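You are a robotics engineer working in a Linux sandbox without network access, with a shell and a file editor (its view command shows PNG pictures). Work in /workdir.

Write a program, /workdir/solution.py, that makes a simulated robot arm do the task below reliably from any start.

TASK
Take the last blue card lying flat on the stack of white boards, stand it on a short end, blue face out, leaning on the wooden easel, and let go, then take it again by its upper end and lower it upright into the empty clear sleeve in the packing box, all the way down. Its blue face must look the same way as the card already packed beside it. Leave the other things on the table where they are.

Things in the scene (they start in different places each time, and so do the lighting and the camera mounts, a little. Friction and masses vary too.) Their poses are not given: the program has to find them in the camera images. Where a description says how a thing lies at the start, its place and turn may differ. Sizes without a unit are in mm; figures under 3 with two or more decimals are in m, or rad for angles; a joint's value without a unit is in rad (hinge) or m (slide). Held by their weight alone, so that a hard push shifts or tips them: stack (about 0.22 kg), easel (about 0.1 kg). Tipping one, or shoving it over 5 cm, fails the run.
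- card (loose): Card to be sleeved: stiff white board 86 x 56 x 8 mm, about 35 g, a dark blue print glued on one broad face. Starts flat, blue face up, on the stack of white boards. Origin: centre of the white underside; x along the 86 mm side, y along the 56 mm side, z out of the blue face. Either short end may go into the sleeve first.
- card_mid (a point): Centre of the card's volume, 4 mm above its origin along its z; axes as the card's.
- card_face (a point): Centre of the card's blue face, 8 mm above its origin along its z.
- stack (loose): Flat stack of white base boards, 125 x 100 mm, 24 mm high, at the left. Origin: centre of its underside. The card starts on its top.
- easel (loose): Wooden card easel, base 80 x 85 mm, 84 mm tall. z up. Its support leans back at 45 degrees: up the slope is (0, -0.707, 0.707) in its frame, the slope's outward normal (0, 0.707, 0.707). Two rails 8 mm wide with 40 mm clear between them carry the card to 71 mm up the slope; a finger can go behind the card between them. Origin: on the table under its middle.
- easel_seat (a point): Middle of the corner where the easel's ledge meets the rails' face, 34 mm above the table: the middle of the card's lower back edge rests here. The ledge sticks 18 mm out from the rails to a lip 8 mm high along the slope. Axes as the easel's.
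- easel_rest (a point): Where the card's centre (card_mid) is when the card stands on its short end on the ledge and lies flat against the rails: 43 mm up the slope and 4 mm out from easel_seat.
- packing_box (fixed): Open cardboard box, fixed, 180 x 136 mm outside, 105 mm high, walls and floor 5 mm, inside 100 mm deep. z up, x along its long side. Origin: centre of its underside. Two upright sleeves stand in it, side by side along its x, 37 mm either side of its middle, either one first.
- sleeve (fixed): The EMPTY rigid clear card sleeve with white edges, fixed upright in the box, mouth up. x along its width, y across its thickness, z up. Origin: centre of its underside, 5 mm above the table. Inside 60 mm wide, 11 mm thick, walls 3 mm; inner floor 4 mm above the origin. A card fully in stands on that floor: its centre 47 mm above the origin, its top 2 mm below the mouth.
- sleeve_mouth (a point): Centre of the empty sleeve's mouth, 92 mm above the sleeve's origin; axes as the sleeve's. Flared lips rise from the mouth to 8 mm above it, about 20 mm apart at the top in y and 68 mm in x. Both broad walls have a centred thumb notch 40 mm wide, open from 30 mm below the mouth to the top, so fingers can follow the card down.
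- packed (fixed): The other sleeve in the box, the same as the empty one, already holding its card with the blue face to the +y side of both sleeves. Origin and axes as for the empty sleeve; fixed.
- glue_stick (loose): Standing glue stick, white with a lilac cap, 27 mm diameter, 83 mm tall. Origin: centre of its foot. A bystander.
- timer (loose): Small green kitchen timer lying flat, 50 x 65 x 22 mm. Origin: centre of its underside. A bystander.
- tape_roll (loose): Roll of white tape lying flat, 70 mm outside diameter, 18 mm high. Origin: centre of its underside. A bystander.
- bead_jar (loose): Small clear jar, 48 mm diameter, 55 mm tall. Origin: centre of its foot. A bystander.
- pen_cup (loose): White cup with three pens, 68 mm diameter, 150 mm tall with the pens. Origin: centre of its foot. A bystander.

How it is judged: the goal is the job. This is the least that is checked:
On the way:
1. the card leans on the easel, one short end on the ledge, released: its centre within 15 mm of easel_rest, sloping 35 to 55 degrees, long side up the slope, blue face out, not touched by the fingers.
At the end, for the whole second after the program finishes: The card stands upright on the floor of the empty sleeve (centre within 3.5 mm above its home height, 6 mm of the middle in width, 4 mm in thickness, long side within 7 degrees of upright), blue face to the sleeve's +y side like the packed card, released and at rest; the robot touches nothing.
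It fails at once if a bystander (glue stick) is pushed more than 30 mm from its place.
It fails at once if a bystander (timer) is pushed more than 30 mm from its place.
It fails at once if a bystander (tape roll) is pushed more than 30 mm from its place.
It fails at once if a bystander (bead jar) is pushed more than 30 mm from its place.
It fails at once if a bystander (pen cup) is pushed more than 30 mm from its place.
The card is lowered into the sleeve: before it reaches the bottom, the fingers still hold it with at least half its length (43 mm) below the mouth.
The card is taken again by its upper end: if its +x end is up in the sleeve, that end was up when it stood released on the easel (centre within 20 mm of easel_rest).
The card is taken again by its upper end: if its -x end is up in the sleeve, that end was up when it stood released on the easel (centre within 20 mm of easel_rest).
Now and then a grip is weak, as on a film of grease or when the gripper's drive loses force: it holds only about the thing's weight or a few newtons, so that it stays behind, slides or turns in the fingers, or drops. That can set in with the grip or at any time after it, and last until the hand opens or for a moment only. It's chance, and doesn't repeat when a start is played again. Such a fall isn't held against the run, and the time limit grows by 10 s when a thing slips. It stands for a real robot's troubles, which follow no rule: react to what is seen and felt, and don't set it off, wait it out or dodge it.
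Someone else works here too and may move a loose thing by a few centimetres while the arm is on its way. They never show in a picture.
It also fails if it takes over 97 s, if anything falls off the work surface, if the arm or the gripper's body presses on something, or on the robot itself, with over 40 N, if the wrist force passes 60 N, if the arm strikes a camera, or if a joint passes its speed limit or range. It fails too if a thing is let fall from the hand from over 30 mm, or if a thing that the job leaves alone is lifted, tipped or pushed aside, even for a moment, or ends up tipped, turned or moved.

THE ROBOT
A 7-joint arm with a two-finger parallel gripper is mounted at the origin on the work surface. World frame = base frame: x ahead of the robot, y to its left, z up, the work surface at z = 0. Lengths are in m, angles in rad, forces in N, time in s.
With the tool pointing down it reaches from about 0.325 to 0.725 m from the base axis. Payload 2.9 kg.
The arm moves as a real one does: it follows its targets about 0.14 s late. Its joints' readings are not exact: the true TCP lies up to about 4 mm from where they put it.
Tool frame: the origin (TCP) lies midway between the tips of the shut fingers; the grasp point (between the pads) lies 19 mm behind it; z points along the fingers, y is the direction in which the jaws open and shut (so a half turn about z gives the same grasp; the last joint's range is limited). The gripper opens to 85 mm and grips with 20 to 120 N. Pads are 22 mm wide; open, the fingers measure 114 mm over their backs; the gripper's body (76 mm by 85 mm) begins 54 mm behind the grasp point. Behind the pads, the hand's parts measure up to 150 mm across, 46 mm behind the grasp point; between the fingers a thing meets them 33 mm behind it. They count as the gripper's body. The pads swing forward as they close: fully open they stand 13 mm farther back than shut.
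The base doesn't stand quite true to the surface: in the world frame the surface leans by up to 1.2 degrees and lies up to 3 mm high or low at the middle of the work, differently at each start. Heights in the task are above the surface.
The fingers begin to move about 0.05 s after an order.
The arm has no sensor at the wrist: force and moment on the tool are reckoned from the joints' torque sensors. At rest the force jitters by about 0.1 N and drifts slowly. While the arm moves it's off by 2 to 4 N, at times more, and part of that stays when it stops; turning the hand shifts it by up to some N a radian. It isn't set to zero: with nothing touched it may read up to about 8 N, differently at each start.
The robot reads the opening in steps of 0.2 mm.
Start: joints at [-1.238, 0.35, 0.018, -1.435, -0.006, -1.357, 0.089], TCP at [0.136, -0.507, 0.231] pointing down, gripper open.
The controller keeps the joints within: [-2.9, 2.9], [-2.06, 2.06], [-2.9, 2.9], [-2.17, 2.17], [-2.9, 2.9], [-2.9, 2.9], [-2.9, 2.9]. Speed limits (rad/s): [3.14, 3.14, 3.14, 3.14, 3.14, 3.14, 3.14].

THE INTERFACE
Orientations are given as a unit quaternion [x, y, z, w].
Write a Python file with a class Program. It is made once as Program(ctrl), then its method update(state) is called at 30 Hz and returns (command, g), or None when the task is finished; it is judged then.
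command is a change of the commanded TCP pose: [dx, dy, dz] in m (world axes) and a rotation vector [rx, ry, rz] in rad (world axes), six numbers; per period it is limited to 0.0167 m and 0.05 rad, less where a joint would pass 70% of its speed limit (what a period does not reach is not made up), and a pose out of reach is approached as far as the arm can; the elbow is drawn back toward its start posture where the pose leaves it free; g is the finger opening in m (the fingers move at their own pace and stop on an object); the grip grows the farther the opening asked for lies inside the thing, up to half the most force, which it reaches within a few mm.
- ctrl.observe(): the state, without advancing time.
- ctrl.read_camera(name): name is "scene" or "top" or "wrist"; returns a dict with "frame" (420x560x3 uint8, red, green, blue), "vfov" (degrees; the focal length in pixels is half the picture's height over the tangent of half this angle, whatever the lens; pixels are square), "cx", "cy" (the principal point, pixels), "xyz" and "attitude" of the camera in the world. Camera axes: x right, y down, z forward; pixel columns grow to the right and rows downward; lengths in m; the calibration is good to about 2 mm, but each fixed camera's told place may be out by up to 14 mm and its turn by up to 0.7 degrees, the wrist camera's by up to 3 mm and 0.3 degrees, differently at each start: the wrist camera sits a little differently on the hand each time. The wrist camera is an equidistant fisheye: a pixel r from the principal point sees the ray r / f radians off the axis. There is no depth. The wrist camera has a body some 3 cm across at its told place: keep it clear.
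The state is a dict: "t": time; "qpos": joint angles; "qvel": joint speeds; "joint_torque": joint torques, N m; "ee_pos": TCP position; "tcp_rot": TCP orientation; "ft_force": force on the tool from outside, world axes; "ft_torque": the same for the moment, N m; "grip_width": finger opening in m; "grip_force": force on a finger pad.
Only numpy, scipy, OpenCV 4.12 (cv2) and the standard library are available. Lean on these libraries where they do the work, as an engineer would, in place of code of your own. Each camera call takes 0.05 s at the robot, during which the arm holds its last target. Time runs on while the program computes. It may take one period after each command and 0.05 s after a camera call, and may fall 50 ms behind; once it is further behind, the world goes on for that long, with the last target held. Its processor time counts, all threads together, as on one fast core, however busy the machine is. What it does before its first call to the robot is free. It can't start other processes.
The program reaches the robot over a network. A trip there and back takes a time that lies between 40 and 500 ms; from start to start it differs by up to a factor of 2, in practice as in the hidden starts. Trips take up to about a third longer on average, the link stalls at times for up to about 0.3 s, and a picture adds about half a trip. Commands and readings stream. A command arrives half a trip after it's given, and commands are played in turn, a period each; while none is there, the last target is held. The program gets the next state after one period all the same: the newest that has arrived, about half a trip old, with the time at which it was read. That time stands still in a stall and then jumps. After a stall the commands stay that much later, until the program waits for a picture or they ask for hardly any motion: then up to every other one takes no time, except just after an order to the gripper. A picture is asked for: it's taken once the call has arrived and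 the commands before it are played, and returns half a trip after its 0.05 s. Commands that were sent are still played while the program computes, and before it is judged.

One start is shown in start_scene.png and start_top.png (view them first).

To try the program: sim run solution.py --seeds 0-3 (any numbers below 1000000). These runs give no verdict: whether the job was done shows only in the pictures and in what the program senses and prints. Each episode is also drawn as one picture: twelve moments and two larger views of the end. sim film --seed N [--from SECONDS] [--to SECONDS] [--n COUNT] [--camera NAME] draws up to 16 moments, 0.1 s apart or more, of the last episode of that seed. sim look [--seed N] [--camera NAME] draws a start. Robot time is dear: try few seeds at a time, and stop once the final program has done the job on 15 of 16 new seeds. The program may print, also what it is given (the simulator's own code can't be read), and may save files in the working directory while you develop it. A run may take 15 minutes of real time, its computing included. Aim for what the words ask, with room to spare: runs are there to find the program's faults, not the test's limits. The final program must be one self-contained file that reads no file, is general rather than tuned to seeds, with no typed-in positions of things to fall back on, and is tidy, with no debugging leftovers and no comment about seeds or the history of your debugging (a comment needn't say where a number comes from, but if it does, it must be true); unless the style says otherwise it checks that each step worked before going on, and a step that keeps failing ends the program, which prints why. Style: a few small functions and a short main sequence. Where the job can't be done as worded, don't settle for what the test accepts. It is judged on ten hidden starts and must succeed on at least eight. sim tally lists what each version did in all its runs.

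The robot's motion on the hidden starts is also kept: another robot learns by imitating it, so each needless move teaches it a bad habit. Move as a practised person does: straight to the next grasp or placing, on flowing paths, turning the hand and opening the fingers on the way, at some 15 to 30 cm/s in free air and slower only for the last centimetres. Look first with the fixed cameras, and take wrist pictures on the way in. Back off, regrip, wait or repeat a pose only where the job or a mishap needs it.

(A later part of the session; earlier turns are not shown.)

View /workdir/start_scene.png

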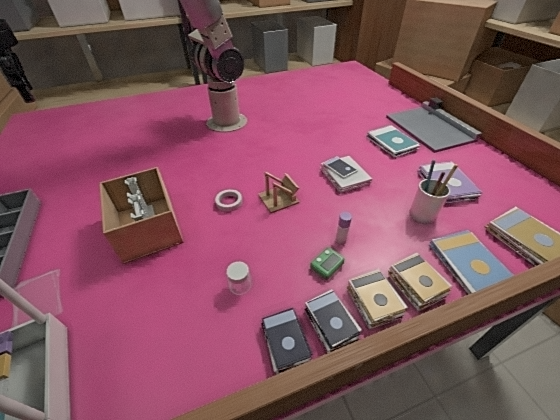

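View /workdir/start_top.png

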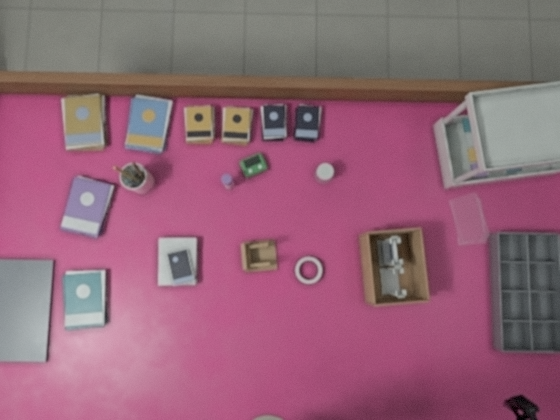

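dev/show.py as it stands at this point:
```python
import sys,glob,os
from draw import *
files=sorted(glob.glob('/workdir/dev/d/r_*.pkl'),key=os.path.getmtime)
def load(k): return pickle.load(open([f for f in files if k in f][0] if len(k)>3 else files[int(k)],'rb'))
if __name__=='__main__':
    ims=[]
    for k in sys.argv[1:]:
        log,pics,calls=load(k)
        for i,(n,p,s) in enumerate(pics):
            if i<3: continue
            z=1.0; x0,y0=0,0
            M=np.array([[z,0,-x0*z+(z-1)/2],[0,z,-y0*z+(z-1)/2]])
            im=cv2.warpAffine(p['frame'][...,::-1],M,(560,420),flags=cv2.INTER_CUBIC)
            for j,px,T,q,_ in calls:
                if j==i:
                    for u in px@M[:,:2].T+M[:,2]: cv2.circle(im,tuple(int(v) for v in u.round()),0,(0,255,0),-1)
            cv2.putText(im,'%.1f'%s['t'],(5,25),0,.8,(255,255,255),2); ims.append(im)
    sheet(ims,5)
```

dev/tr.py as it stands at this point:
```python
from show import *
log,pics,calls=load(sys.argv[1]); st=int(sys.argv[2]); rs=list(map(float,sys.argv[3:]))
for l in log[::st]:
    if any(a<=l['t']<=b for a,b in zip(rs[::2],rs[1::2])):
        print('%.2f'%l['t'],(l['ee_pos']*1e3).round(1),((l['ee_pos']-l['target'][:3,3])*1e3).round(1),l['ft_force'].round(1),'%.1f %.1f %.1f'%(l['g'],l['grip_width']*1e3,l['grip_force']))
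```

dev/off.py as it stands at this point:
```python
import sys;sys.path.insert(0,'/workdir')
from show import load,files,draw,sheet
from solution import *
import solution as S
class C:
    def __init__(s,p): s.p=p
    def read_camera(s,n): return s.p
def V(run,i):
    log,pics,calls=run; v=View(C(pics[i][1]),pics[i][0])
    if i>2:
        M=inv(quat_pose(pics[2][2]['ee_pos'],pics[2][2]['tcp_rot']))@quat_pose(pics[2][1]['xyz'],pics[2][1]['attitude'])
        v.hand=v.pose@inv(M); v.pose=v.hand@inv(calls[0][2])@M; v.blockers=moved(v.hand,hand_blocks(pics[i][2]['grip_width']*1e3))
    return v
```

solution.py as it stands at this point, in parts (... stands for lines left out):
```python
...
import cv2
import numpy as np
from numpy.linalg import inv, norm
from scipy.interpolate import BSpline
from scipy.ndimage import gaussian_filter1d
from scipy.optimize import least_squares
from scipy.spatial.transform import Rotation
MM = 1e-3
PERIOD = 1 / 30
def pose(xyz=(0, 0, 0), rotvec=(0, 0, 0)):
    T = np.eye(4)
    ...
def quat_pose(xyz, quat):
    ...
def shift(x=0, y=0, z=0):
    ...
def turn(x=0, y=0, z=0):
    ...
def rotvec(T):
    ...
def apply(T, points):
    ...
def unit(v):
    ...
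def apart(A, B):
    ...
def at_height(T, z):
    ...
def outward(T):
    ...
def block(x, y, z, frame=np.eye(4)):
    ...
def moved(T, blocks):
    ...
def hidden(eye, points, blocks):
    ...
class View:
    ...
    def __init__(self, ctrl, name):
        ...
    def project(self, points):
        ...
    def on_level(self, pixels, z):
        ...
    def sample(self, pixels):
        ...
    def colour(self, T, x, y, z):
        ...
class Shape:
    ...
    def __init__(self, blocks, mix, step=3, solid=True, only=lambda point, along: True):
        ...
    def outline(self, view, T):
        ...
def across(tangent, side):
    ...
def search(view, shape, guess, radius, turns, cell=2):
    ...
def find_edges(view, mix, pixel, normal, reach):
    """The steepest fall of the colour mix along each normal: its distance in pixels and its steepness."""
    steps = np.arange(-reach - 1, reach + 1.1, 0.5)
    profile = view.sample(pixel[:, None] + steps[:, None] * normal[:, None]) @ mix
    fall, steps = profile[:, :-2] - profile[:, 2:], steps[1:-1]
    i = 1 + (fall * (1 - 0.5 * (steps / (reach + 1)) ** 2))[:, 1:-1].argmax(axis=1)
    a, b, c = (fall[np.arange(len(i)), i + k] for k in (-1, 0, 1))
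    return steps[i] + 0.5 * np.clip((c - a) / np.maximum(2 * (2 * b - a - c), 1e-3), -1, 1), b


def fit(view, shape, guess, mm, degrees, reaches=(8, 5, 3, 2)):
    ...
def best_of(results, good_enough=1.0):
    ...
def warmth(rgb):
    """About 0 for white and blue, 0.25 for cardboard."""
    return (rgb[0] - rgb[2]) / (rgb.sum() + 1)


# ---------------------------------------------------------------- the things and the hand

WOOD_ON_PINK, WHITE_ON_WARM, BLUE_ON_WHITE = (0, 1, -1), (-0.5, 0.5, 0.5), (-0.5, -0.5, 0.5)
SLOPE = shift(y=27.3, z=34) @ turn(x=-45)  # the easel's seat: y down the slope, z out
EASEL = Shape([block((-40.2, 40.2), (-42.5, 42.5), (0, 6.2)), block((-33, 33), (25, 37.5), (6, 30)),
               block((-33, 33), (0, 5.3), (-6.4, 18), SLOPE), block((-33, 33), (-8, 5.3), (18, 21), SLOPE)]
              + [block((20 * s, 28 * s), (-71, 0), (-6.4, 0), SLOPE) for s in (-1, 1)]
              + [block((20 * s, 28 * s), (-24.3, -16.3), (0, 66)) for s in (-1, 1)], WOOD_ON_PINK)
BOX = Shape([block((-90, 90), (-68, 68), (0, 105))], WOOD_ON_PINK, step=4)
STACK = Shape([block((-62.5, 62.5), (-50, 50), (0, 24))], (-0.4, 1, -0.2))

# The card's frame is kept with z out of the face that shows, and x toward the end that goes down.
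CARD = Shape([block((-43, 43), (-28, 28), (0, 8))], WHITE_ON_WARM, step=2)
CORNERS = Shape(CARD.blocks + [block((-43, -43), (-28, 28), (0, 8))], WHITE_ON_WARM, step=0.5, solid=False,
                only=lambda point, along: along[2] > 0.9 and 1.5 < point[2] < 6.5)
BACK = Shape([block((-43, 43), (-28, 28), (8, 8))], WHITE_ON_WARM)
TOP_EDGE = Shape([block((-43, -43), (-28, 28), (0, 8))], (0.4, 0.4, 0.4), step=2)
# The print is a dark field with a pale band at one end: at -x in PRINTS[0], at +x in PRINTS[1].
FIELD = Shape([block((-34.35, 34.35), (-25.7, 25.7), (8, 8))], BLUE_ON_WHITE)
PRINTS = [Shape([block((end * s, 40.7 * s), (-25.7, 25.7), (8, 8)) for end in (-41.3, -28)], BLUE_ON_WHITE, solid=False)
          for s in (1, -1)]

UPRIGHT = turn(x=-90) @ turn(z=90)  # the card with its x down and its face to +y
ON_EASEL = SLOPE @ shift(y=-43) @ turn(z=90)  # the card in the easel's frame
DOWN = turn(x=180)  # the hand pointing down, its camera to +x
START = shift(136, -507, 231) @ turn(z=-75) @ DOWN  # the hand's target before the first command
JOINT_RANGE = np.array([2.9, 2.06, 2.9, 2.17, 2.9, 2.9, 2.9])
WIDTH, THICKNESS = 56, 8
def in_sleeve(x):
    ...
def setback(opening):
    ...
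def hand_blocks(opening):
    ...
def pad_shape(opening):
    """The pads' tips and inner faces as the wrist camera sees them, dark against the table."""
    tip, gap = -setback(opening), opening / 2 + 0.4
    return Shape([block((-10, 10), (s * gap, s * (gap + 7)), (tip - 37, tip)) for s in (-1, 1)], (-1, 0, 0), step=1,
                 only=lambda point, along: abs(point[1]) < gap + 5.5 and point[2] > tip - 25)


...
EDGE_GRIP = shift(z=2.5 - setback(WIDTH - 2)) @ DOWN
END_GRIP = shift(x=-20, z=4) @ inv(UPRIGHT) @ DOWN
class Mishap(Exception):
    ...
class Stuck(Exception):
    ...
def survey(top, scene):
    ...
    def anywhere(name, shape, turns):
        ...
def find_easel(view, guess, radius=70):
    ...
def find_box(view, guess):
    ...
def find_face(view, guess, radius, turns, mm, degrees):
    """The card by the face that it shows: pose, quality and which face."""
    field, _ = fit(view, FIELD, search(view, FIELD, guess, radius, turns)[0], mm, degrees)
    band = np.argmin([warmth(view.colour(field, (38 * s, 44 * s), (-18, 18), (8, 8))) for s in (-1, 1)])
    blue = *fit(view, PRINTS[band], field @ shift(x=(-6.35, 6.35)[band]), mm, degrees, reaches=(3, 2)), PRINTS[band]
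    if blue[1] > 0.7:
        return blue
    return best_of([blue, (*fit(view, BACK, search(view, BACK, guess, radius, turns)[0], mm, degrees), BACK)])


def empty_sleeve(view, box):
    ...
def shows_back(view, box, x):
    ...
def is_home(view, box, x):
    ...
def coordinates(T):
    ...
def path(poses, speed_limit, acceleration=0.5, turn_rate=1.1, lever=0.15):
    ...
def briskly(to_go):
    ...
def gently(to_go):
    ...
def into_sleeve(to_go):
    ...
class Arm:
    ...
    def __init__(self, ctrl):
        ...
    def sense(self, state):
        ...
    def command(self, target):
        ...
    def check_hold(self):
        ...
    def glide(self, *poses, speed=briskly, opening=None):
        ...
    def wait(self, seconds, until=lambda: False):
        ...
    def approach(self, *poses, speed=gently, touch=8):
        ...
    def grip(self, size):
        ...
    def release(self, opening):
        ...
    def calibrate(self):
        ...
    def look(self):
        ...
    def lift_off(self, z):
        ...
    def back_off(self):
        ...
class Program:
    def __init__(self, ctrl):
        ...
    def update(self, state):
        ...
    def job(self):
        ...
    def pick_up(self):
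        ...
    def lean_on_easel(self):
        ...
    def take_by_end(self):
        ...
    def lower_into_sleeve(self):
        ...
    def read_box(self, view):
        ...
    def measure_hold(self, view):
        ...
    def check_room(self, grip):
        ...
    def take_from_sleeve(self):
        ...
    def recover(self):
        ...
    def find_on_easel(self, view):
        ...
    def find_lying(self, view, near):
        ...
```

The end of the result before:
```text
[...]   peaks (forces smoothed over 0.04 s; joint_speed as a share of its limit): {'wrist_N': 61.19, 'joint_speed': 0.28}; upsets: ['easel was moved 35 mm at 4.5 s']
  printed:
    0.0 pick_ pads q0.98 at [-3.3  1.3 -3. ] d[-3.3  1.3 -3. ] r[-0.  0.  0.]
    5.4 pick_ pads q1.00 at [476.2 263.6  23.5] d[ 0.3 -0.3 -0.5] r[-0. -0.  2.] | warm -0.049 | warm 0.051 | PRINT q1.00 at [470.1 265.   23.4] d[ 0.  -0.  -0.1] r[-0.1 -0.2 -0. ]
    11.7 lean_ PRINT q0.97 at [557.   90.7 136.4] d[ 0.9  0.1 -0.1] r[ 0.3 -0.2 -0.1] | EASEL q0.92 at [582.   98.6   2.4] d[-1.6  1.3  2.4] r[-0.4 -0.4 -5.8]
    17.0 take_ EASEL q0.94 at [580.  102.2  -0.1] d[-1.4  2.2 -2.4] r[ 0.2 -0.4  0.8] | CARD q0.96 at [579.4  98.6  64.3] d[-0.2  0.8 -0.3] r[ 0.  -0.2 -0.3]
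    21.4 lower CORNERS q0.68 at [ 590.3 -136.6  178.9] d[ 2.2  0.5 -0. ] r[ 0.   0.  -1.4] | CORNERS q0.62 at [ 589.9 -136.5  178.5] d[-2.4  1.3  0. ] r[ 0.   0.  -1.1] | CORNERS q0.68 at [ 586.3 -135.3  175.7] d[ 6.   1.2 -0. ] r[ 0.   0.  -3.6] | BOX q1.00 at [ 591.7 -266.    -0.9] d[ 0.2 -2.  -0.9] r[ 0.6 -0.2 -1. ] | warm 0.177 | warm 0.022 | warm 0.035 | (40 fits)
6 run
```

```bash
cd /workdir; sim film --seed 18 --from 19 --to 24.2 --n 12 --camera wrist; cd dev; cat > zz.py <<'E'
from show import *
ims=[]
for a in sys.argv[1:]:
    k,i=a.split(':'); i=int(i); log,pics,calls=load(k); z=3; x0,y0=160,150
    M=np.array([[z,0,-x0*z+(z-1)/2],[0,z,-y0*z+(z-1)/2]])
    im=cv2.warpAffine(pics[i][1]['frame'][...,::-1],M,(720,720),flags=cv2.INTER_CUBIC)
    for j,px,T,q,_ in calls:
        if j==i:
            for u in px@M[:,:2].T+M[:,2]: cv2.circle(im,tuple(int(v) for v in u.round()),1,(0,255,0),-1)
    ims.append(im)
sheet(ims,3)
E
python3 zz.py 0.4512:4 0.4513_-0.0049:4 0.4718:6 0.4512:5 0.4512:6 0.4624:6; python3 tr.py 0.4512 2 25 28
```

View /workdir/m.png

```text
picture: /workdir/pics/part_0_18.png
25.03 [ 470.4 -188.6  196.5] [-16.3  73.3  21.3] [-0.9  1.3  0.3] 4.0 6.6 58.5
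25.10 [ 472.9 -200.8  194.6] [-14.5  64.2  23.2] [-0.6 -0.2 -0.5] 4.0 6.6 58.5
25.15 [ 474.7 -210.   193. ] [-12.9  56.   25.6] [-2.1 -1.1  0.5] 4.0 6.6 58.5
25.26 [ 477.9 -228.6  189.3] [-9.6 37.4 25.8] [-1.1  0.8 -0.1] 4.0 6.6 58.5
25.30 [ 479.  -234.9  187.8] [-8.4 31.  27.8] [-2.6 -0.2  0.8] 4.0 6.6 58.5
25.37 [ 480.5 -244.   185.3] [-6.8 21.8 28.4] [-3.8 -1.9  0.2] 4.0 6.6 58.5
25.45 [ 482.3 -253.4  181.9] [-5.  12.4 27.8] [-1.1 -1.7  0.7] 4.0 6.6 58.5
25.48 [ 482.7 -255.7  180.7] [-4.6 10.  29.8] [-0.4 -1.7  0.9] 4.0 6.6 58.5
25.52 [ 483.1 -259.8  178.4] [-4.2  5.8 30.9] [-0.4 -2.   0.9] 4.0 6.6 58.5
25.66 [ 484.2 -267.9  171.1] [-3.  -2.3 27.6] [-3.3 -0.8  0.3] 4.0 6.6 58.5
25.71 [ 485.7 -268.8  169. ] [-1.4 -3.3 30.1] [-3.2 -0.4  0.8] 4.0 6.6 58.5
25.77 [ 488.8 -268.5  166.7] [ 1.7 -3.1 33.1] [-2.2 -0.8  1. ] 4.0 6.6 58.5
25.84 [ 490.3 -266.8  163.1] [ 3.3 -1.5 35.4] [-3.  -1.2  0.5] 4.0 6.6 58.5
25.93 [ 491.  -263.2  158.5] [ 4.2  2.  37.5] [-2.6 -1.6  1.2] 4.0 6.6 58.5
25.96 [ 491.2 -262.5  156.7] [ 4.5  2.6 43.5] [-2.6  0.8  1.5] 4.0 6.6 58.5
26.05 [ 489.6 -263.7  151.9] [ 3.   1.3 47.1] [-1.3  0.2  1.1] 4.0 6.6 58.5
26.12 [ 488.6 -263.7  148.3] [ 2.1  1.1 51.5] [-1.7  0.5  1. ] 4.0 6.6 58.6
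26.15 [ 488.4 -263.8  146.3] [ 2.1  0.8 56.1] [-0.7  0.2  0.4] 4.0 6.6 58.6
26.22 [ 488.1 -264.2  142. ] [ 1.8  0.4 57.1] [-2.6  0.3  0. ] 4.0 6.6 58.6
26.28 [ 487.7 -264.4  137.2] [ 1.5  0.1 56.8] [-0.8 -0.1  0.4] 4.0 6.6 58.6
26.37 [ 487.4 -264.5  130.5] [ 1.3 -0.1 53.7] [-1.9  0.   0.4] 4.0 6.6 58.5
26.44 [ 487.1 -264.5  123.3] [ 0.9 -0.1 49.4] [-1.7 -1.3  1.7] 4.0 6.6 58.5
26.51 [ 486.7 -264.4  115.9] [ 0.6 -0.  44.5] [-1.7 -1.9  1. ] 4.0 6.6 58.5
26.59 [ 486.3 -264.4  105.9] [ 0.2 -0.  36.5] [-3.1 -0.4  2.8] 4.0 6.6 58.5
26.62 [ 486.2 -264.3  102. ] [ 0.1  0.  34.2] [-2.   0.5  1.6] 4.0 6.6 58.5
26.69 [ 486.1 -264.1   94.9] [ 0.1  0.1 28.5] [-0.6 -0.2  1.4] 4.0 6.6 58.5
26.73 [ 486.  -264.1   91.7] [ 0.   0.1 26.7] [-0.7  0.6  1.7] 4.0 6.6 58.5
26.84 [ 486.  -263.9   82.7] [ 0.   0.3 19. ] [-0.2  1.6  1.4] 4.0 6.6 58.6
26.93 [ 486.  -263.8   77.9] [ 0.1  0.4 15.5] [-1.7  1.   1.7] 4.0 6.6 58.6
26.98 [ 486.  -263.8   75.5] [ 0.1  0.4 14.5] [-0.8  1.2  2.2] 4.0 6.6 58.6
27.03 [ 486.  -263.7   73.2] [ 0.1  0.4 13. ] [-0.8  1.3  2. ] 4.0 6.6 58.6
27.11 [ 486.  -263.7   70.7] [ 0.1  0.5 10.8] [-2.4  1.3  2.2] 4.0 6.6 58.7
27.17 [ 486.  -263.7   69.1] [0.1 0.5 9.2] [-2.3  1.5  2.3] 4.0 6.6 58.7
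27.23 [ 486.  -263.6   67.5] [0.1 0.5 7.6] [-2.5  2.3  2.8] 4.0 6.6 58.7
27.28 [ 486.  -263.6   66.4] [0.1 0.5 6.5] [-1.9  3.   2.7] 4.0 6.6 58.7
27.35 [ 486.  -263.6   65. ] [0.1 0.5 5.1] [-2.7  3.2  2.5] 4.0 6.6 58.7
27.41 [ 485.9 -263.6   63.8] [0.  0.5 3.9] [-2.7  3.9  2.6] 4.0 6.6 58.7
27.52 [ 486.  -263.6   63.3] [0.1 0.5 3.4] [-5.   6.6 15.9] 26.0 6.6 60.5
27.59 [ 486.1 -263.6   63.2] [0.1 0.6 3.3] [-6.2  7.6 19.6] 26.0 6.6 61.0
27.64 [ 486.1 -263.6   63.2] [0.2 0.5 3.3] [-6.7  7.8 20.8] 26.0 6.6 61.2
27.69 [ 486.1 -263.6   63.2] [0.2 0.5 3.3] [-6.9  8.2 21.8] 26.0 6.6 61.3
27.69 [ 486.1 -263.6   63.2] [0.2 0.5 3.3] [-6.9  8.2 21.8] 26.0 6.6 61.3
27.82 [ 486.1 -263.6   63.2] [0.2 0.5 3.3] [-7.3  8.5 23.3] 26.0 6.6 61.5
27.93 [ 486.1 -263.6   63.1] [0.2 0.5 3.2] [-6.7  8.1 21.5] 26.0 7.3 36.8
27.99 [ 487.5 -266.1   60.8] [ 1.6 -1.9  0.9] [-1.7 -0.7  2.2] 26.0 16.3 0.0
```

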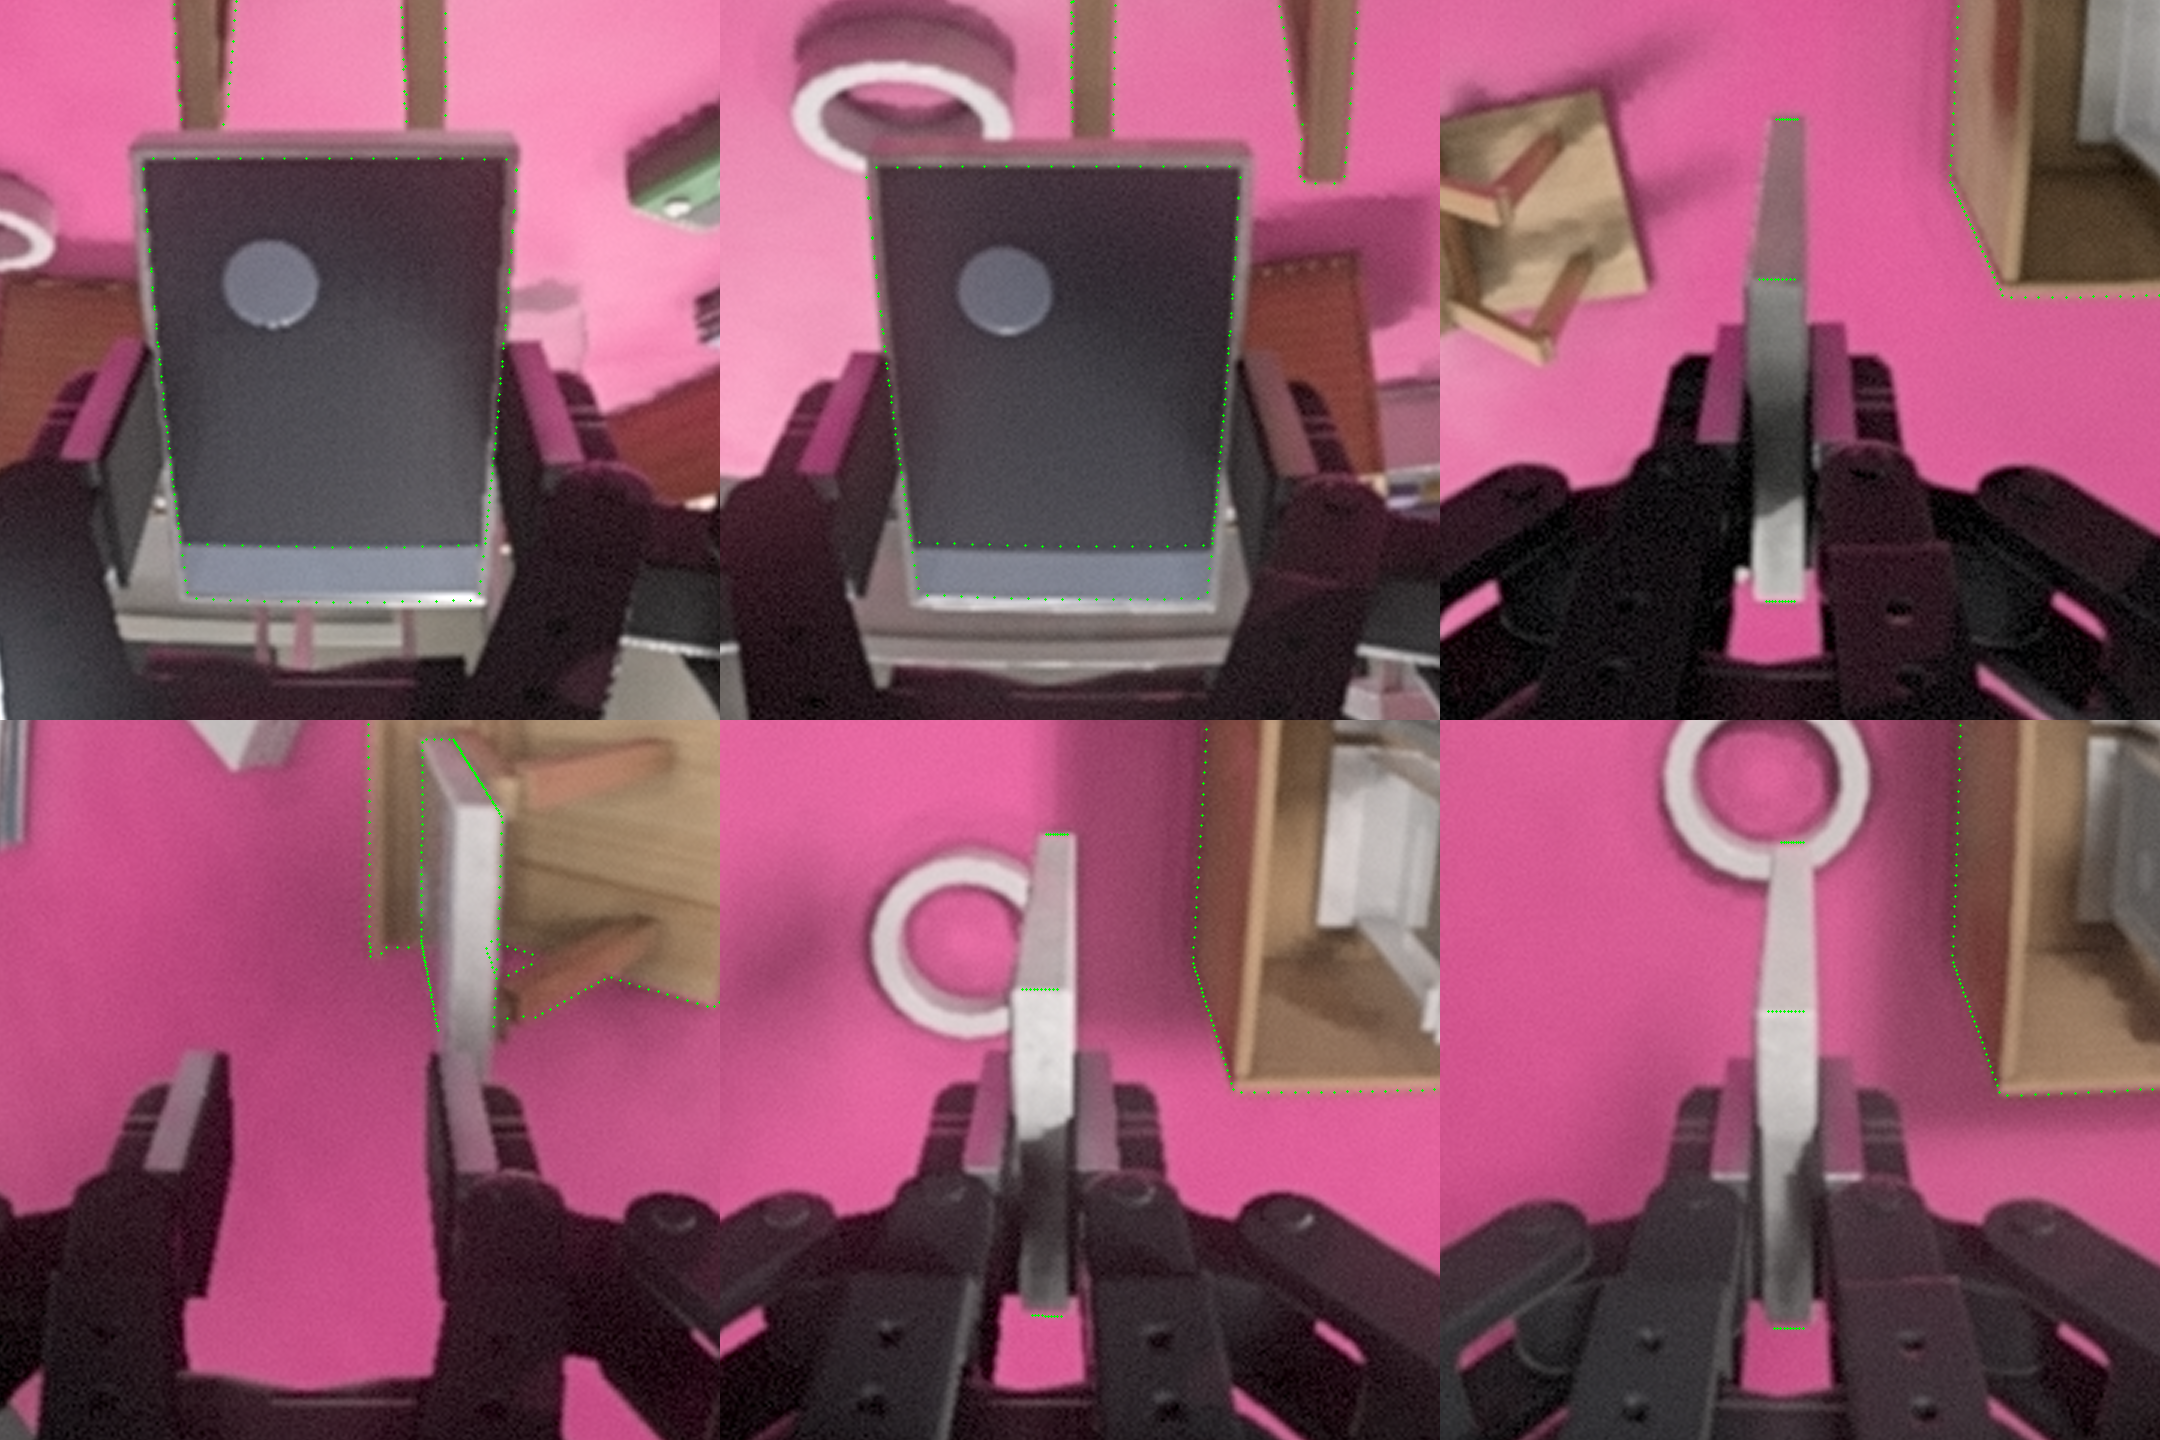

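View /workdir/pics/part_0_18.png

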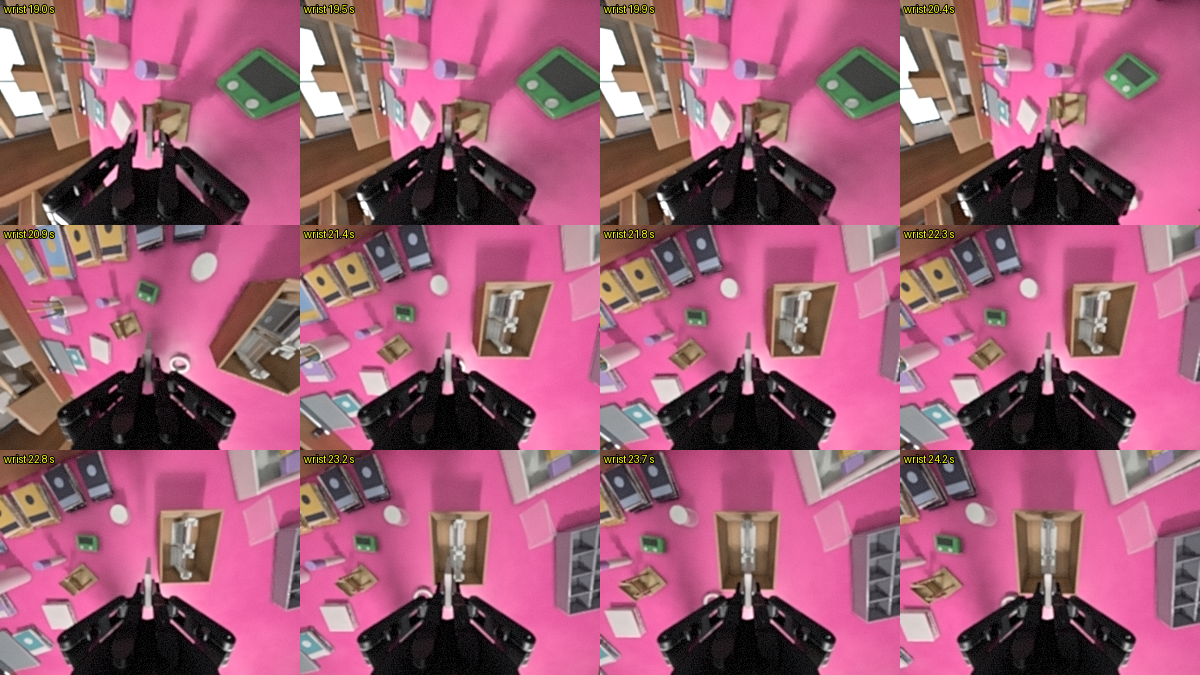

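```bash
cd /workdir; python3 - <<'E'
s=open('solution.py').read()
def rep(a,b):
    global s
    assert s.count(a)==1,(a,s.count(a)); s=s.replace(a,b)
rep('''    profile = view.sample(pixel[:, None] + steps[:, None] * normal[:, None]) @ mix
    fall, steps = profile[:, :-2] - profile[:, 2:], steps[1:-1]
''','''    profile = view.sample(pixel[:, None] + steps[:, None] * normal[:, None])
    change, steps = profile[:, :-2] - profile[:, 2:], steps[1:-1]
    fall = change @ mix if mix.any() else norm(change, axis=2)
''')
rep("(0, 8))], WHITE_ON_WARM, step=0.5","(0, 8))], ANY_CONTRAST, step=0.5")
rep("SLOPE = shift(y=27.3","ANY_CONTRAST = (0, 0, 0)\nSLOPE = shift(y=27.3")
open('solution.py','w').write(s)
E
cd dev; cat > t3.py <<'E'
from off import *
np.set_printoptions(precision=1,suppress=True,linewidth=200)
for mix in ((-.5,-.5,.5),(.1,-1.2,.5),(.15,-1.3,.5),(.2,-1.1,.3)):
  print(mix)
  for k in range(len(files)):
    run=load(str(k)); log,pics,calls=run
    v=V(run,4); v.blockers=[]; P=PRINTS[1]; P.mix=np.float32(mix); G=v.hand@inv(EDGE_GRIP)
    T,q=fit(v,P,G,(4,.5,2),(1,5,1)); d=inv(G)@T
    v=V(run,3); T0=[c for c in calls if c[0]==3][-1][2]; T1,q1=fit(v,P,T0,6,(.6,.6,5))
    print('  ',round(q,2),d[:3,3]*1e3,np.degrees(rotvec(d)),'stack',round(q1,2),(inv(T0)@T1)[:3,3]*1e3)
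for k in range(len(files)):
    run=load(str(k)); log,pics,calls=run; i=len(pics)-2
    v=V(run,i); v.blockers=[]; G=v.hand@inv(END_GRIP)
    pts,px,n=CORNERS.outline(v,G); s,st=find_edges(v,CORNERS.mix,px,n,5); s*=np.sign(n[:,1])
    T,q=fit(v,CORNERS,G,(3,1,.2),(.1,.1,.5),reaches=(4,3,2)); d=inv(G)@T
    ms=(pts[:,0]>0,(pts[:,0]<0)&(pts[:,1]<0),(pts[:,0]<0)&(pts[:,1]>0))
    j=[i for i,l in enumerate(log) if l.get('hold')]; l=log[j[-1]] if j else log[0]
    print(files[k][-18:],np.array([(np.median(s[m]),np.median(st[m])) for m in ms]).ravel(),round(q,2),d[:3,3]*1e3,np.degrees(rotvec(d))[2].round(1), 'used',(inv(G)@[c for c in calls if c[0]==i][0][2])[:2,3]*1e3,'stop above target',((l['ee_pos']-l['target'][:3,3])*1e3)[2].round(1))
E
python3 t3.py
```

```text
(-0.5, -0.5, 0.5)
   0.87 [-0.8  0.1  2.7] [0.2 1.8 0.1] stack 0.9 [-0.1  0.4  4.8]
   0.85 [1.6 0.  1.6] [ 0.3 -0.3 -0.2] stack 0.85 [ 0.  -0.   0.1]
   0.9 [0.1 0.1 0.6] [-0.4  0.2  0.2] stack 0.9 [-0.7 -0.  -0.2]
   0.85 [ 0.  -0.   2.2] [0.7 3.7 0. ] stack 0.89 [-0.6  0.   0. ]
   0.9 [1.7 0.  1.2] [-0.3 -0.5 -0. ] stack 0.9 [-0.6 -0.   0.1]
   0.73 [3.8 0.3 2.8] [-0.6 -3.4  0.6] stack 0.9 [-0.6 -0.  -0. ]
   0.9 [ 0.9 -0.   1.3] [-0.2 -0.2  0. ] stack 0.87 [-0.6 -0.  -0.2]
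   0.67 [ 2.  -0.1  1.1] [ 0.5 -2.2 -0.3] stack 0.9 [-0.6  0.   0. ]
   0.9 [0.6 0.1 0.3] [ 0.5 -0.1 -0. ] stack 0.9 [-0.6 -0.   0.1]
(0.1, -1.2, 0.5)
   0.86 [-0.9  0.1  2.6] [0.2 1.9 0.1] stack 0.9 [-0.1  0.4  4.8]
   0.85 [1.6 0.1 1.5] [ 0.4 -0.3 -0.2] stack 0.85 [ 0.1 -0.   0.2]
   0.9 [-0.   0.1  0.4] [-0.4  0.3  0.2] stack 0.9 [-0.7 -0.  -0.1]
   0.86 [-0.  -0.   2.1] [0.6 3.7 0. ] stack 0.87 [-0.6  0.   0.1]
   0.9 [1.5 0.  1.1] [-0.3 -0.4 -0. ] stack 0.9 [-0.6 -0.   0.1]
   0.87 [2.3 0.  0.3] [-0.4 -1.6  0. ] stack 0.9 [-0.7 -0.   0. ]
   0.73 [-0.9 -0.1  1.7] [0.4 5.4 0.7] stack 0.84 [-0.6 -0.  -0.2]
   0.77 [1.5 0.1 0.3] [ 0.5 -1.6 -0. ] stack 0.9 [-0.6 -0.   0. ]
   0.9 [0.5 0.  0.2] [ 0.4 -0.  -0. ] stack 0.9 [-0.6 -0.   0.1]
(0.15, -1.3, 0.5)
   0.87 [-0.9  0.1  2.6] [0.2 1.8 0.1] stack 0.9 [-0.1  0.4  4.7]
   0.85 [1.6 0.1 1.6] [ 0.3 -0.3 -0.2] stack 0.85 [ 0.  -0.   0.1]
   0.9 [-0.   0.1  0.4] [-0.4  0.3  0.2] stack 0.9 [-0.7 -0.  -0.1]
   0.86 [-0.1 -0.   2.1] [0.6 3.7 0. ] stack 0.87 [-0.6  0.   0.1]
   0.9 [1.5 0.  1. ] [-0.3 -0.4 -0. ] stack 0.9 [-0.6 -0.   0.2]
   0.87 [2.3 0.  0.2] [-0.4 -1.7  0. ] stack 0.9 [-0.6 -0.   0.1]
   0.73 [-0.9 -0.1  1.8] [0.4 5.4 0.7] stack 0.84 [-0.6 -0.  -0.2]
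   0.77 [1.5 0.1 0.3] [ 0.5 -1.6 -0. ] stack 0.9 [-0.6  0.   0.1]
   0.9 [0.5 0.  0.2] [ 0.5 -0.  -0. ] stack 0.9 [-0.6 -0.   0.1]
(0.2, -1.1, 0.3)
   0.86 [-0.9  0.1  2.6] [0.2 1.9 0.1] stack 0.89 [-0.1  0.4  4.8]
   0.85 [1.6 0.1 1.5] [ 0.4 -0.3 -0.2] stack 0.85 [ 0.1 -0.   0.1]
   0.9 [-0.   0.1  0.4] [-0.4  0.3  0.2] stack 0.9 [-0.7 -0.  -0.1]
   0.86 [-0.  -0.   2.1] [0.6 3.7 0.1] stack 0.86 [-0.6  0.   0.1]
   0.9 [1.5 0.  1. ] [-0.2 -0.4 -0. ] stack 0.9 [-0.6 -0.   0.1]
   0.87 [2.3 0.  0.3] [-0.3 -1.6  0. ] stack 0.87 [-0.7 -0.   0. ]
   0.73 [-0.9 -0.1  1.8] [0.5 5.3 0.7] stack 0.8 [-0.6 -0.  -0.2]
   0.77 [1.5 0.  0.3] [ 0.4 -1.6 -0. ] stack 0.9 [-0.6  0.  -0. ]
   0.73 [-0.9  0.2  1.3] [ 0.9  5.2 -0.6] stack 0.9 [-0.6 -0.   0.1]
_0.4593_0.0101.pkl [ 0.6 19.5 -0.9 20.   1.6 24. ] 1.0 [-2.  -0.6  0. ] 0.7 used [-0.3  0.7] stop above target -5.4
0.4455_-0.0013.pkl [ 4.  35.1  3.1 11.6  3.  16.9] 0.75 [-1.3  0.8 -0. ] 0.0 used [-1.2  1.8] stop above target 3.7
0.4575_-0.0004.pkl [-1.7 17.9 -0.5 41.3  0.3 18.2] 1.0 [-1.2 -1.1  0. ] -0.4 used [-0.2 -0.1] stop above target 2.7
_0.4527_0.0041.pkl [-0.8 11.9 -0.8 23.9  0.9 17.4] 1.0 [-1.7 -1.   0. ] 0.2 used [-1.8 -1.1] stop above target 3.5
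_0.4624_0.0223.pkl [-2.  22.7 -2.9 13.5 -0.7 23.1] 1.0 [-1.2 -1.6  0. ] 0.2 used [-3.  -2.4] stop above target 4.6
0.4513_-0.0049.pkl [-2.2 13.2 -4.  32.2 -2.3 35.8] 1.0 [ 0.1 -1.6  0. ] 0.2 used [ 0.2 -1.5] stop above target 3.3
0.4933_-0.0007.pkl [-1.7  8.4 -3.5 36.  -1.2 27.1] 1.0 [-0.6 -1.3  0. ] 0.4 used [-0.9 -1.6] stop above target 1.8
0.4512_-0.0096.pkl [-2.9 33.6 -5.5  9.3 -4.  28.1] 1.0 [ 0.4 -2.1  0. ] 0.6 used [-1.8 -2.9] stop above target 3.9
_0.4718_0.0019.pkl [-0.2 18.4 -0.5 11.5  1.4 36.5] 0.9 [-1.9 -0.8  0. ] 0.3 used [-1.1  0. ] stop above target 1.3
```

```bash
cd /workdir; python3 - <<'E'
s=open('solution.py').read()
def rep(a,b):
    global s
    assert s.count(a)==1,(a,s.count(a)); s=s.replace(a,b)
rep('''    tip, gap = -setback(opening), opening / 2 + 0.4
    return Shape([block((-10, 10),''','''    tip, gap = -setback(opening) - 1.6, opening / 2 + 0.4
    return Shape([block((-12.3, 7.7),''')
rep("(-34.35, 34.35), (-25.7, 25.7)","(-34.6, 34.6), (-25.9, 25.9)")
rep("(end * s, 40.7 * s), (-25.7, 25.7), (8, 8)) for end in (-41.3, -28)]","(end * s, 41 * s), (-25.9, 25.9), (8, 8)) for end in (-41.6, -28.2)]")
rep("(-6.35, 6.35)[band]","(-6.4, 6.4)[band]")
rep("ANY_CONTRAST, step=0.5","ANY_CONTRAST, step=1")
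open('solution.py','w').write(s)
E
cd dev; python3 - <<'E'
s=open('off.py').read()
s=s.replace("v.hand=v.pose@inv(M); v.pose=v.hand@inv(calls[0][2])@M;","w=View(C(pics[2][1]),'wrist'); w.pose=M; P=fit(w,pad_shape(pics[2][2]['grip_width']*1e3),np.eye(4),3,.15,reaches=(12,8,4,2))[0]\n        v.hand=v.pose@inv(M); v.pose=v.hand@inv(P)@M;")
open('off.py','w').write(s)
E
cat > t3.py <<'E'
from off import *
np.set_printoptions(precision=1,suppress=True,linewidth=200)
runs=[load(str(k)) for k in range(len(files))]
for mix in ((-.5,-.5,.5),(.1,-1.2,.5),(.2,-1.1,.3),(.1,-1.1,.3)):
  print(mix)
  for run in runs:
    log,pics,calls=run
    v=V(run,4); v.blockers=[]; P=PRINTS[0]; P.mix=np.float32(mix); G=v.hand@inv(EDGE_GRIP)
    T,q=fit(v,P,G,(4,.5,2),(1,3,1)); d=inv(G)@T
    v=V(run,3); T0=[c for c in calls if c[0]==3][-1][2]; T1,q1=fit(v,P,T0,6,(.6,.6,5))
    j=[i for i,l in enumerate(log) if l['grip_force']>10][0]
    print('  ',round(q,2),d[:3,3]*1e3,np.degrees(rotvec(d)),'stack',round(q1,2),(inv(T0)@T1)[:3,3]*1e3,'deflect',(log[j+2]['ee_pos']-log[j-4]['ee_pos'])*1e3,log[j+2]['ft_force']-log[j-4]['ft_force'],round(log[j+9]['grip_width']*1e3,1))
for k,run in enumerate(runs):
    log,pics,calls=run; i=len(pics)-2
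    v=V(run,i); v.blockers=[]; G=v.hand@inv(END_GRIP)
    for sl in (0,4,8):
      T,q=fit(v,CORNERS,G@shift(x=sl),(1,2,.1),(.1,.1,.4),reaches=(5,3,2)); d=inv(G)@T
      print(round(q,2),d[:2,3]*1e3,np.degrees(rotvec(d))[2].round(1),end='   ')
    print()
E
python3 t3.py
```

```text
(-0.5, -0.5, 0.5)
   0.98 [-3.   0.2  3.3] [0.1 1.7 0.1] stack 1.0 [-2.1  0.2  4.7] deflect [ 5.7 -5.4  3.6] [-7.  -2.5 27.5] 54.1
   0.6 [-0.8  0.1  2.2] [ 0.3 -0.7 -0.2] stack 0.6 [-2.   0.2  0.3] deflect [0.8 0.7 0.9] [-0.8  1.4  4.5] 53.6
   1.0 [-2.2  0.2  1.3] [-0.3  0.3  0.2] stack 1.0 [-2.8  0.3 -0.2] deflect [1.9 1.  0.7] [-0.3  0.6  4.6] 53.3
   0.99 [-1.  -0.   2.6] [ 0.  -0.1  0. ] stack 0.99 [-2.9  0.  -0. ] deflect [1.3 1.2 1.1] [-0.2 -0.2 -0.4] 53.6
   1.0 [-0.7  0.   1.8] [-0.1 -0.4  0. ] stack 1.0 [-2.8  0.2 -0.1] deflect [2.9 1.  1.3] [0.3 0.6 0.6] 53.5
   0.79 [1.7 0.5 3.9] [-1.1 -3.4  0.5] stack 1.0 [-2.7  0.3  0. ] deflect [ 0.6 -0.5  0.8] [-0.9  0.4  4.2] 53.3
   1.0 [-1.4 -0.   2. ] [ 0.  -0.2  0. ] stack 1.0 [-3.   0.  -0.1] deflect [0.4 0.5 0.5] [-1.2  0.7  7. ] 53.3
   0.77 [ 0.4 -0.7  4.5] [ 0.7 -1.9 -0.4] stack 1.0 [-2.9  0.  -0. ] deflect [0.9 0.6 1. ] [0.6 0.2 3.4] 53.3
   1.0 [-1.7  0.1  1. ] [ 0.2 -0.2 -0. ] stack 1.0 [-2.7  0.1  0.1] deflect [0.6 0.4 0.8] [-0.4 -0.3  4.3] 53.3
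(0.1, -1.2, 0.5)
   0.98 [-3.1  0.2  3.2] [0.  1.7 0.1] stack 1.0 [-2.1  0.2  4.7] deflect [ 5.7 -5.4  3.6] [-7.  -2.5 27.5] 54.1
   0.6 [-0.8  0.1  2.2] [ 0.3 -0.6 -0.2] stack 0.6 [-2.   0.2  0.3] deflect [0.8 0.7 0.9] [-0.8  1.4  4.5] 53.6
   1.0 [-2.3  0.1  1.1] [-0.4  0.4  0.2] stack 1.0 [-2.8  0.3 -0.2] deflect [1.9 1.  0.7] [-0.3  0.6  4.6] 53.3
   0.99 [-1.1 -0.   2.5] [ 0.1  0.1 -0. ] stack 0.98 [-2.9  0.   0. ] deflect [1.3 1.2 1.1] [-0.2 -0.2 -0.4] 53.6
   1.0 [-0.8  0.   1.7] [-0.1 -0.3 -0. ] stack 1.0 [-2.8  0.2 -0.1] deflect [2.9 1.  1.3] [0.3 0.6 0.6] 53.5
   0.9 [-0.5  0.1  1.6] [-0.4  0.4  0. ] stack 1.0 [-2.7  0.3  0. ] deflect [ 0.6 -0.5  0.8] [-0.9  0.4  4.2] 53.3
   1.0 [-1.5 -0.   1.8] [-0.  -0.1  0. ] stack 1.0 [-3.   0.  -0.1] deflect [0.4 0.5 0.5] [-1.2  0.7  7. ] 53.3
   0.91 [-1.4  0.   1.6] [0.1 0.6 0.1] stack 1.0 [-2.9  0.  -0. ] deflect [0.9 0.6 1. ] [0.6 0.2 3.4] 53.3
   1.0 [-1.8  0.1  0.9] [ 0.2 -0.  -0. ] stack 1.0 [-2.7  0.1  0.1] deflect [0.6 0.4 0.8] [-0.4 -0.3  4.3] 53.3
(0.2, -1.1, 0.3)
   0.98 [-3.1  0.2  3.2] [0.  1.7 0.1] stack 0.99 [-2.1  0.2  4.7] deflect [ 5.7 -5.4  3.6] [-7.  -2.5 27.5] 54.1
   0.6 [-0.8  0.1  2.1] [ 0.3 -0.6 -0.2] stack 0.6 [-2.   0.2  0.3] deflect [0.8 0.7 0.9] [-0.8  1.4  4.5] 53.6
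   1.0 [-2.3  0.1  1.1] [-0.4  0.4  0.2] stack 1.0 [-2.8  0.3 -0.2] deflect [1.9 1.  0.7] [-0.3  0.6  4.6] 53.3
   0.98 [-1.1 -0.   2.5] [0.1 0.1 0. ] stack 0.98 [-2.9  0.   0. ] deflect [1.3 1.2 1.1] [-0.2 -0.2 -0.4] 53.6
   1.0 [-0.9  0.   1.7] [-0.2 -0.1  0. ] stack 1.0 [-2.8  0.2 -0.1] deflect [2.9 1.  1.3] [0.3 0.6 0.6] 53.5
   0.89 [-0.1  0.1  0.9] [-0.4 -1.4  0.1] stack 0.99 [-2.7  0.4 -0. ] deflect [ 0.6 -0.5  0.8] [-0.9  0.4  4.2] 53.3
   1.0 [-1.6 -0.   1.8] [ 0.  -0.1  0. ] stack 1.0 [-3.   0.  -0.1] deflect [0.4 0.5 0.5] [-1.2  0.7  7. ] 53.3
   0.9 [-1.4  0.   1.6] [0.1 0.6 0.1] stack 1.0 [-2.9  0.  -0.1] deflect [0.9 0.6 1. ] [0.6 0.2 3.4] 53.3
   1.0 [-1.8  0.1  0.9] [ 0.2 -0.  -0. ] stack 1.0 [-2.7  0.1  0.1] deflect [0.6 0.4 0.8] [-0.4 -0.3  4.3] 53.3
(0.1, -1.1, 0.3)
   0.98 [-3.1  0.2  3.2] [0.  1.7 0.1] stack 0.99 [-2.1  0.2  4.7] deflect [ 5.7 -5.4  3.6] [-7.  -2.5 27.5] 54.1
   0.6 [-0.8  0.1  2.2] [ 0.3 -0.6 -0.2] stack 0.6 [-2.   0.2  0.4] deflect [0.8 0.7 0.9] [-0.8  1.4  4.5] 53.6
   1.0 [-2.3  0.1  1.1] [-0.4  0.4  0.2] stack 1.0 [-2.8  0.3 -0.2] deflect [1.9 1.  0.7] [-0.3  0.6  4.6] 53.3
   0.99 [-1.1 -0.   2.5] [0.1 0.1 0. ] stack 0.98 [-2.9  0.   0. ] deflect [1.3 1.2 1.1] [-0.2 -0.2 -0.4] 53.6
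   1.0 [-0.8  0.1  1.7] [-0.1 -0.3 -0. ] stack 1.0 [-2.8  0.2 -0.1] deflect [2.9 1.  1.3] [0.3 0.6 0.6] 53.5
   0.9 [-0.5  0.1  1.6] [-0.3  0.3  0. ] stack 1.0 [-2.7  0.4  0. ] deflect [ 0.6 -0.5  0.8] [-0.9  0.4  4.2] 53.3
   1.0 [-1.5 -0.   1.8] [ 0.  -0.1  0. ] stack 1.0 [-3.   0.  -0.1] deflect [0.4 0.5 0.5] [-1.2  0.7  7. ] 53.3
   0.91 [-1.4  0.   1.6] [0.1 0.5 0.1] stack 1.0 [-2.9  0.   0. ] deflect [0.9 0.6 1. ] [0.6 0.2 3.4] 53.3
   1.0 [-1.8  0.1  0.9] [ 0.2 -0.  -0. ] stack 1.0 [-2.7  0.1  0.1] deflect [0.6 0.4 0.8] [-0.4 -0.3  4.3] 53.3
0.5 [-0.3  2.7] 0.2   0.38 [3.8 2. ] -0.0   0.25 [ 8.  -0.1] 0.0   
0.25 [-0.8  4.1] 0.0   0.5 [ 4.5 -2.4] 0.0   0.5 [7.9 0.5] -0.0   
0.75 [-1.3  2.6] 0.0   0.25 [3.9 2.4] 0.1   0.62 [7.6 3.4] 0.0   
0.5 [-0.6  2.2] -0.1   0.5 [3.8 1.6] 0.0   0.5 [7.9 0.5] -0.0   
0.5 [-0.5  1.4] -0.1   0.62 [3.9 2.4] -0.0   0.38 [8.1 0.6] 0.0   
1.0 [-1.2  0.9] 0.1   0.5 [3.4 2.4] -0.2   0.25 [7.7 3.2] -0.0   
0.69 [-1.   1.8] -0.1   0.69 [3.7 1.4] -0.1   0.5 [8.1 0. ] 0.0   
0.75 [-0.5  0.7] 0.0   0.5 [3.6 1.7] 0.0   0.5 [8.1 0.4] 0.0   
0.44 [-0.6  2.4] -0.1   0.25 [3.7 3.4] 0.0   0.25 [ 8.  -0.2] 0.0
```

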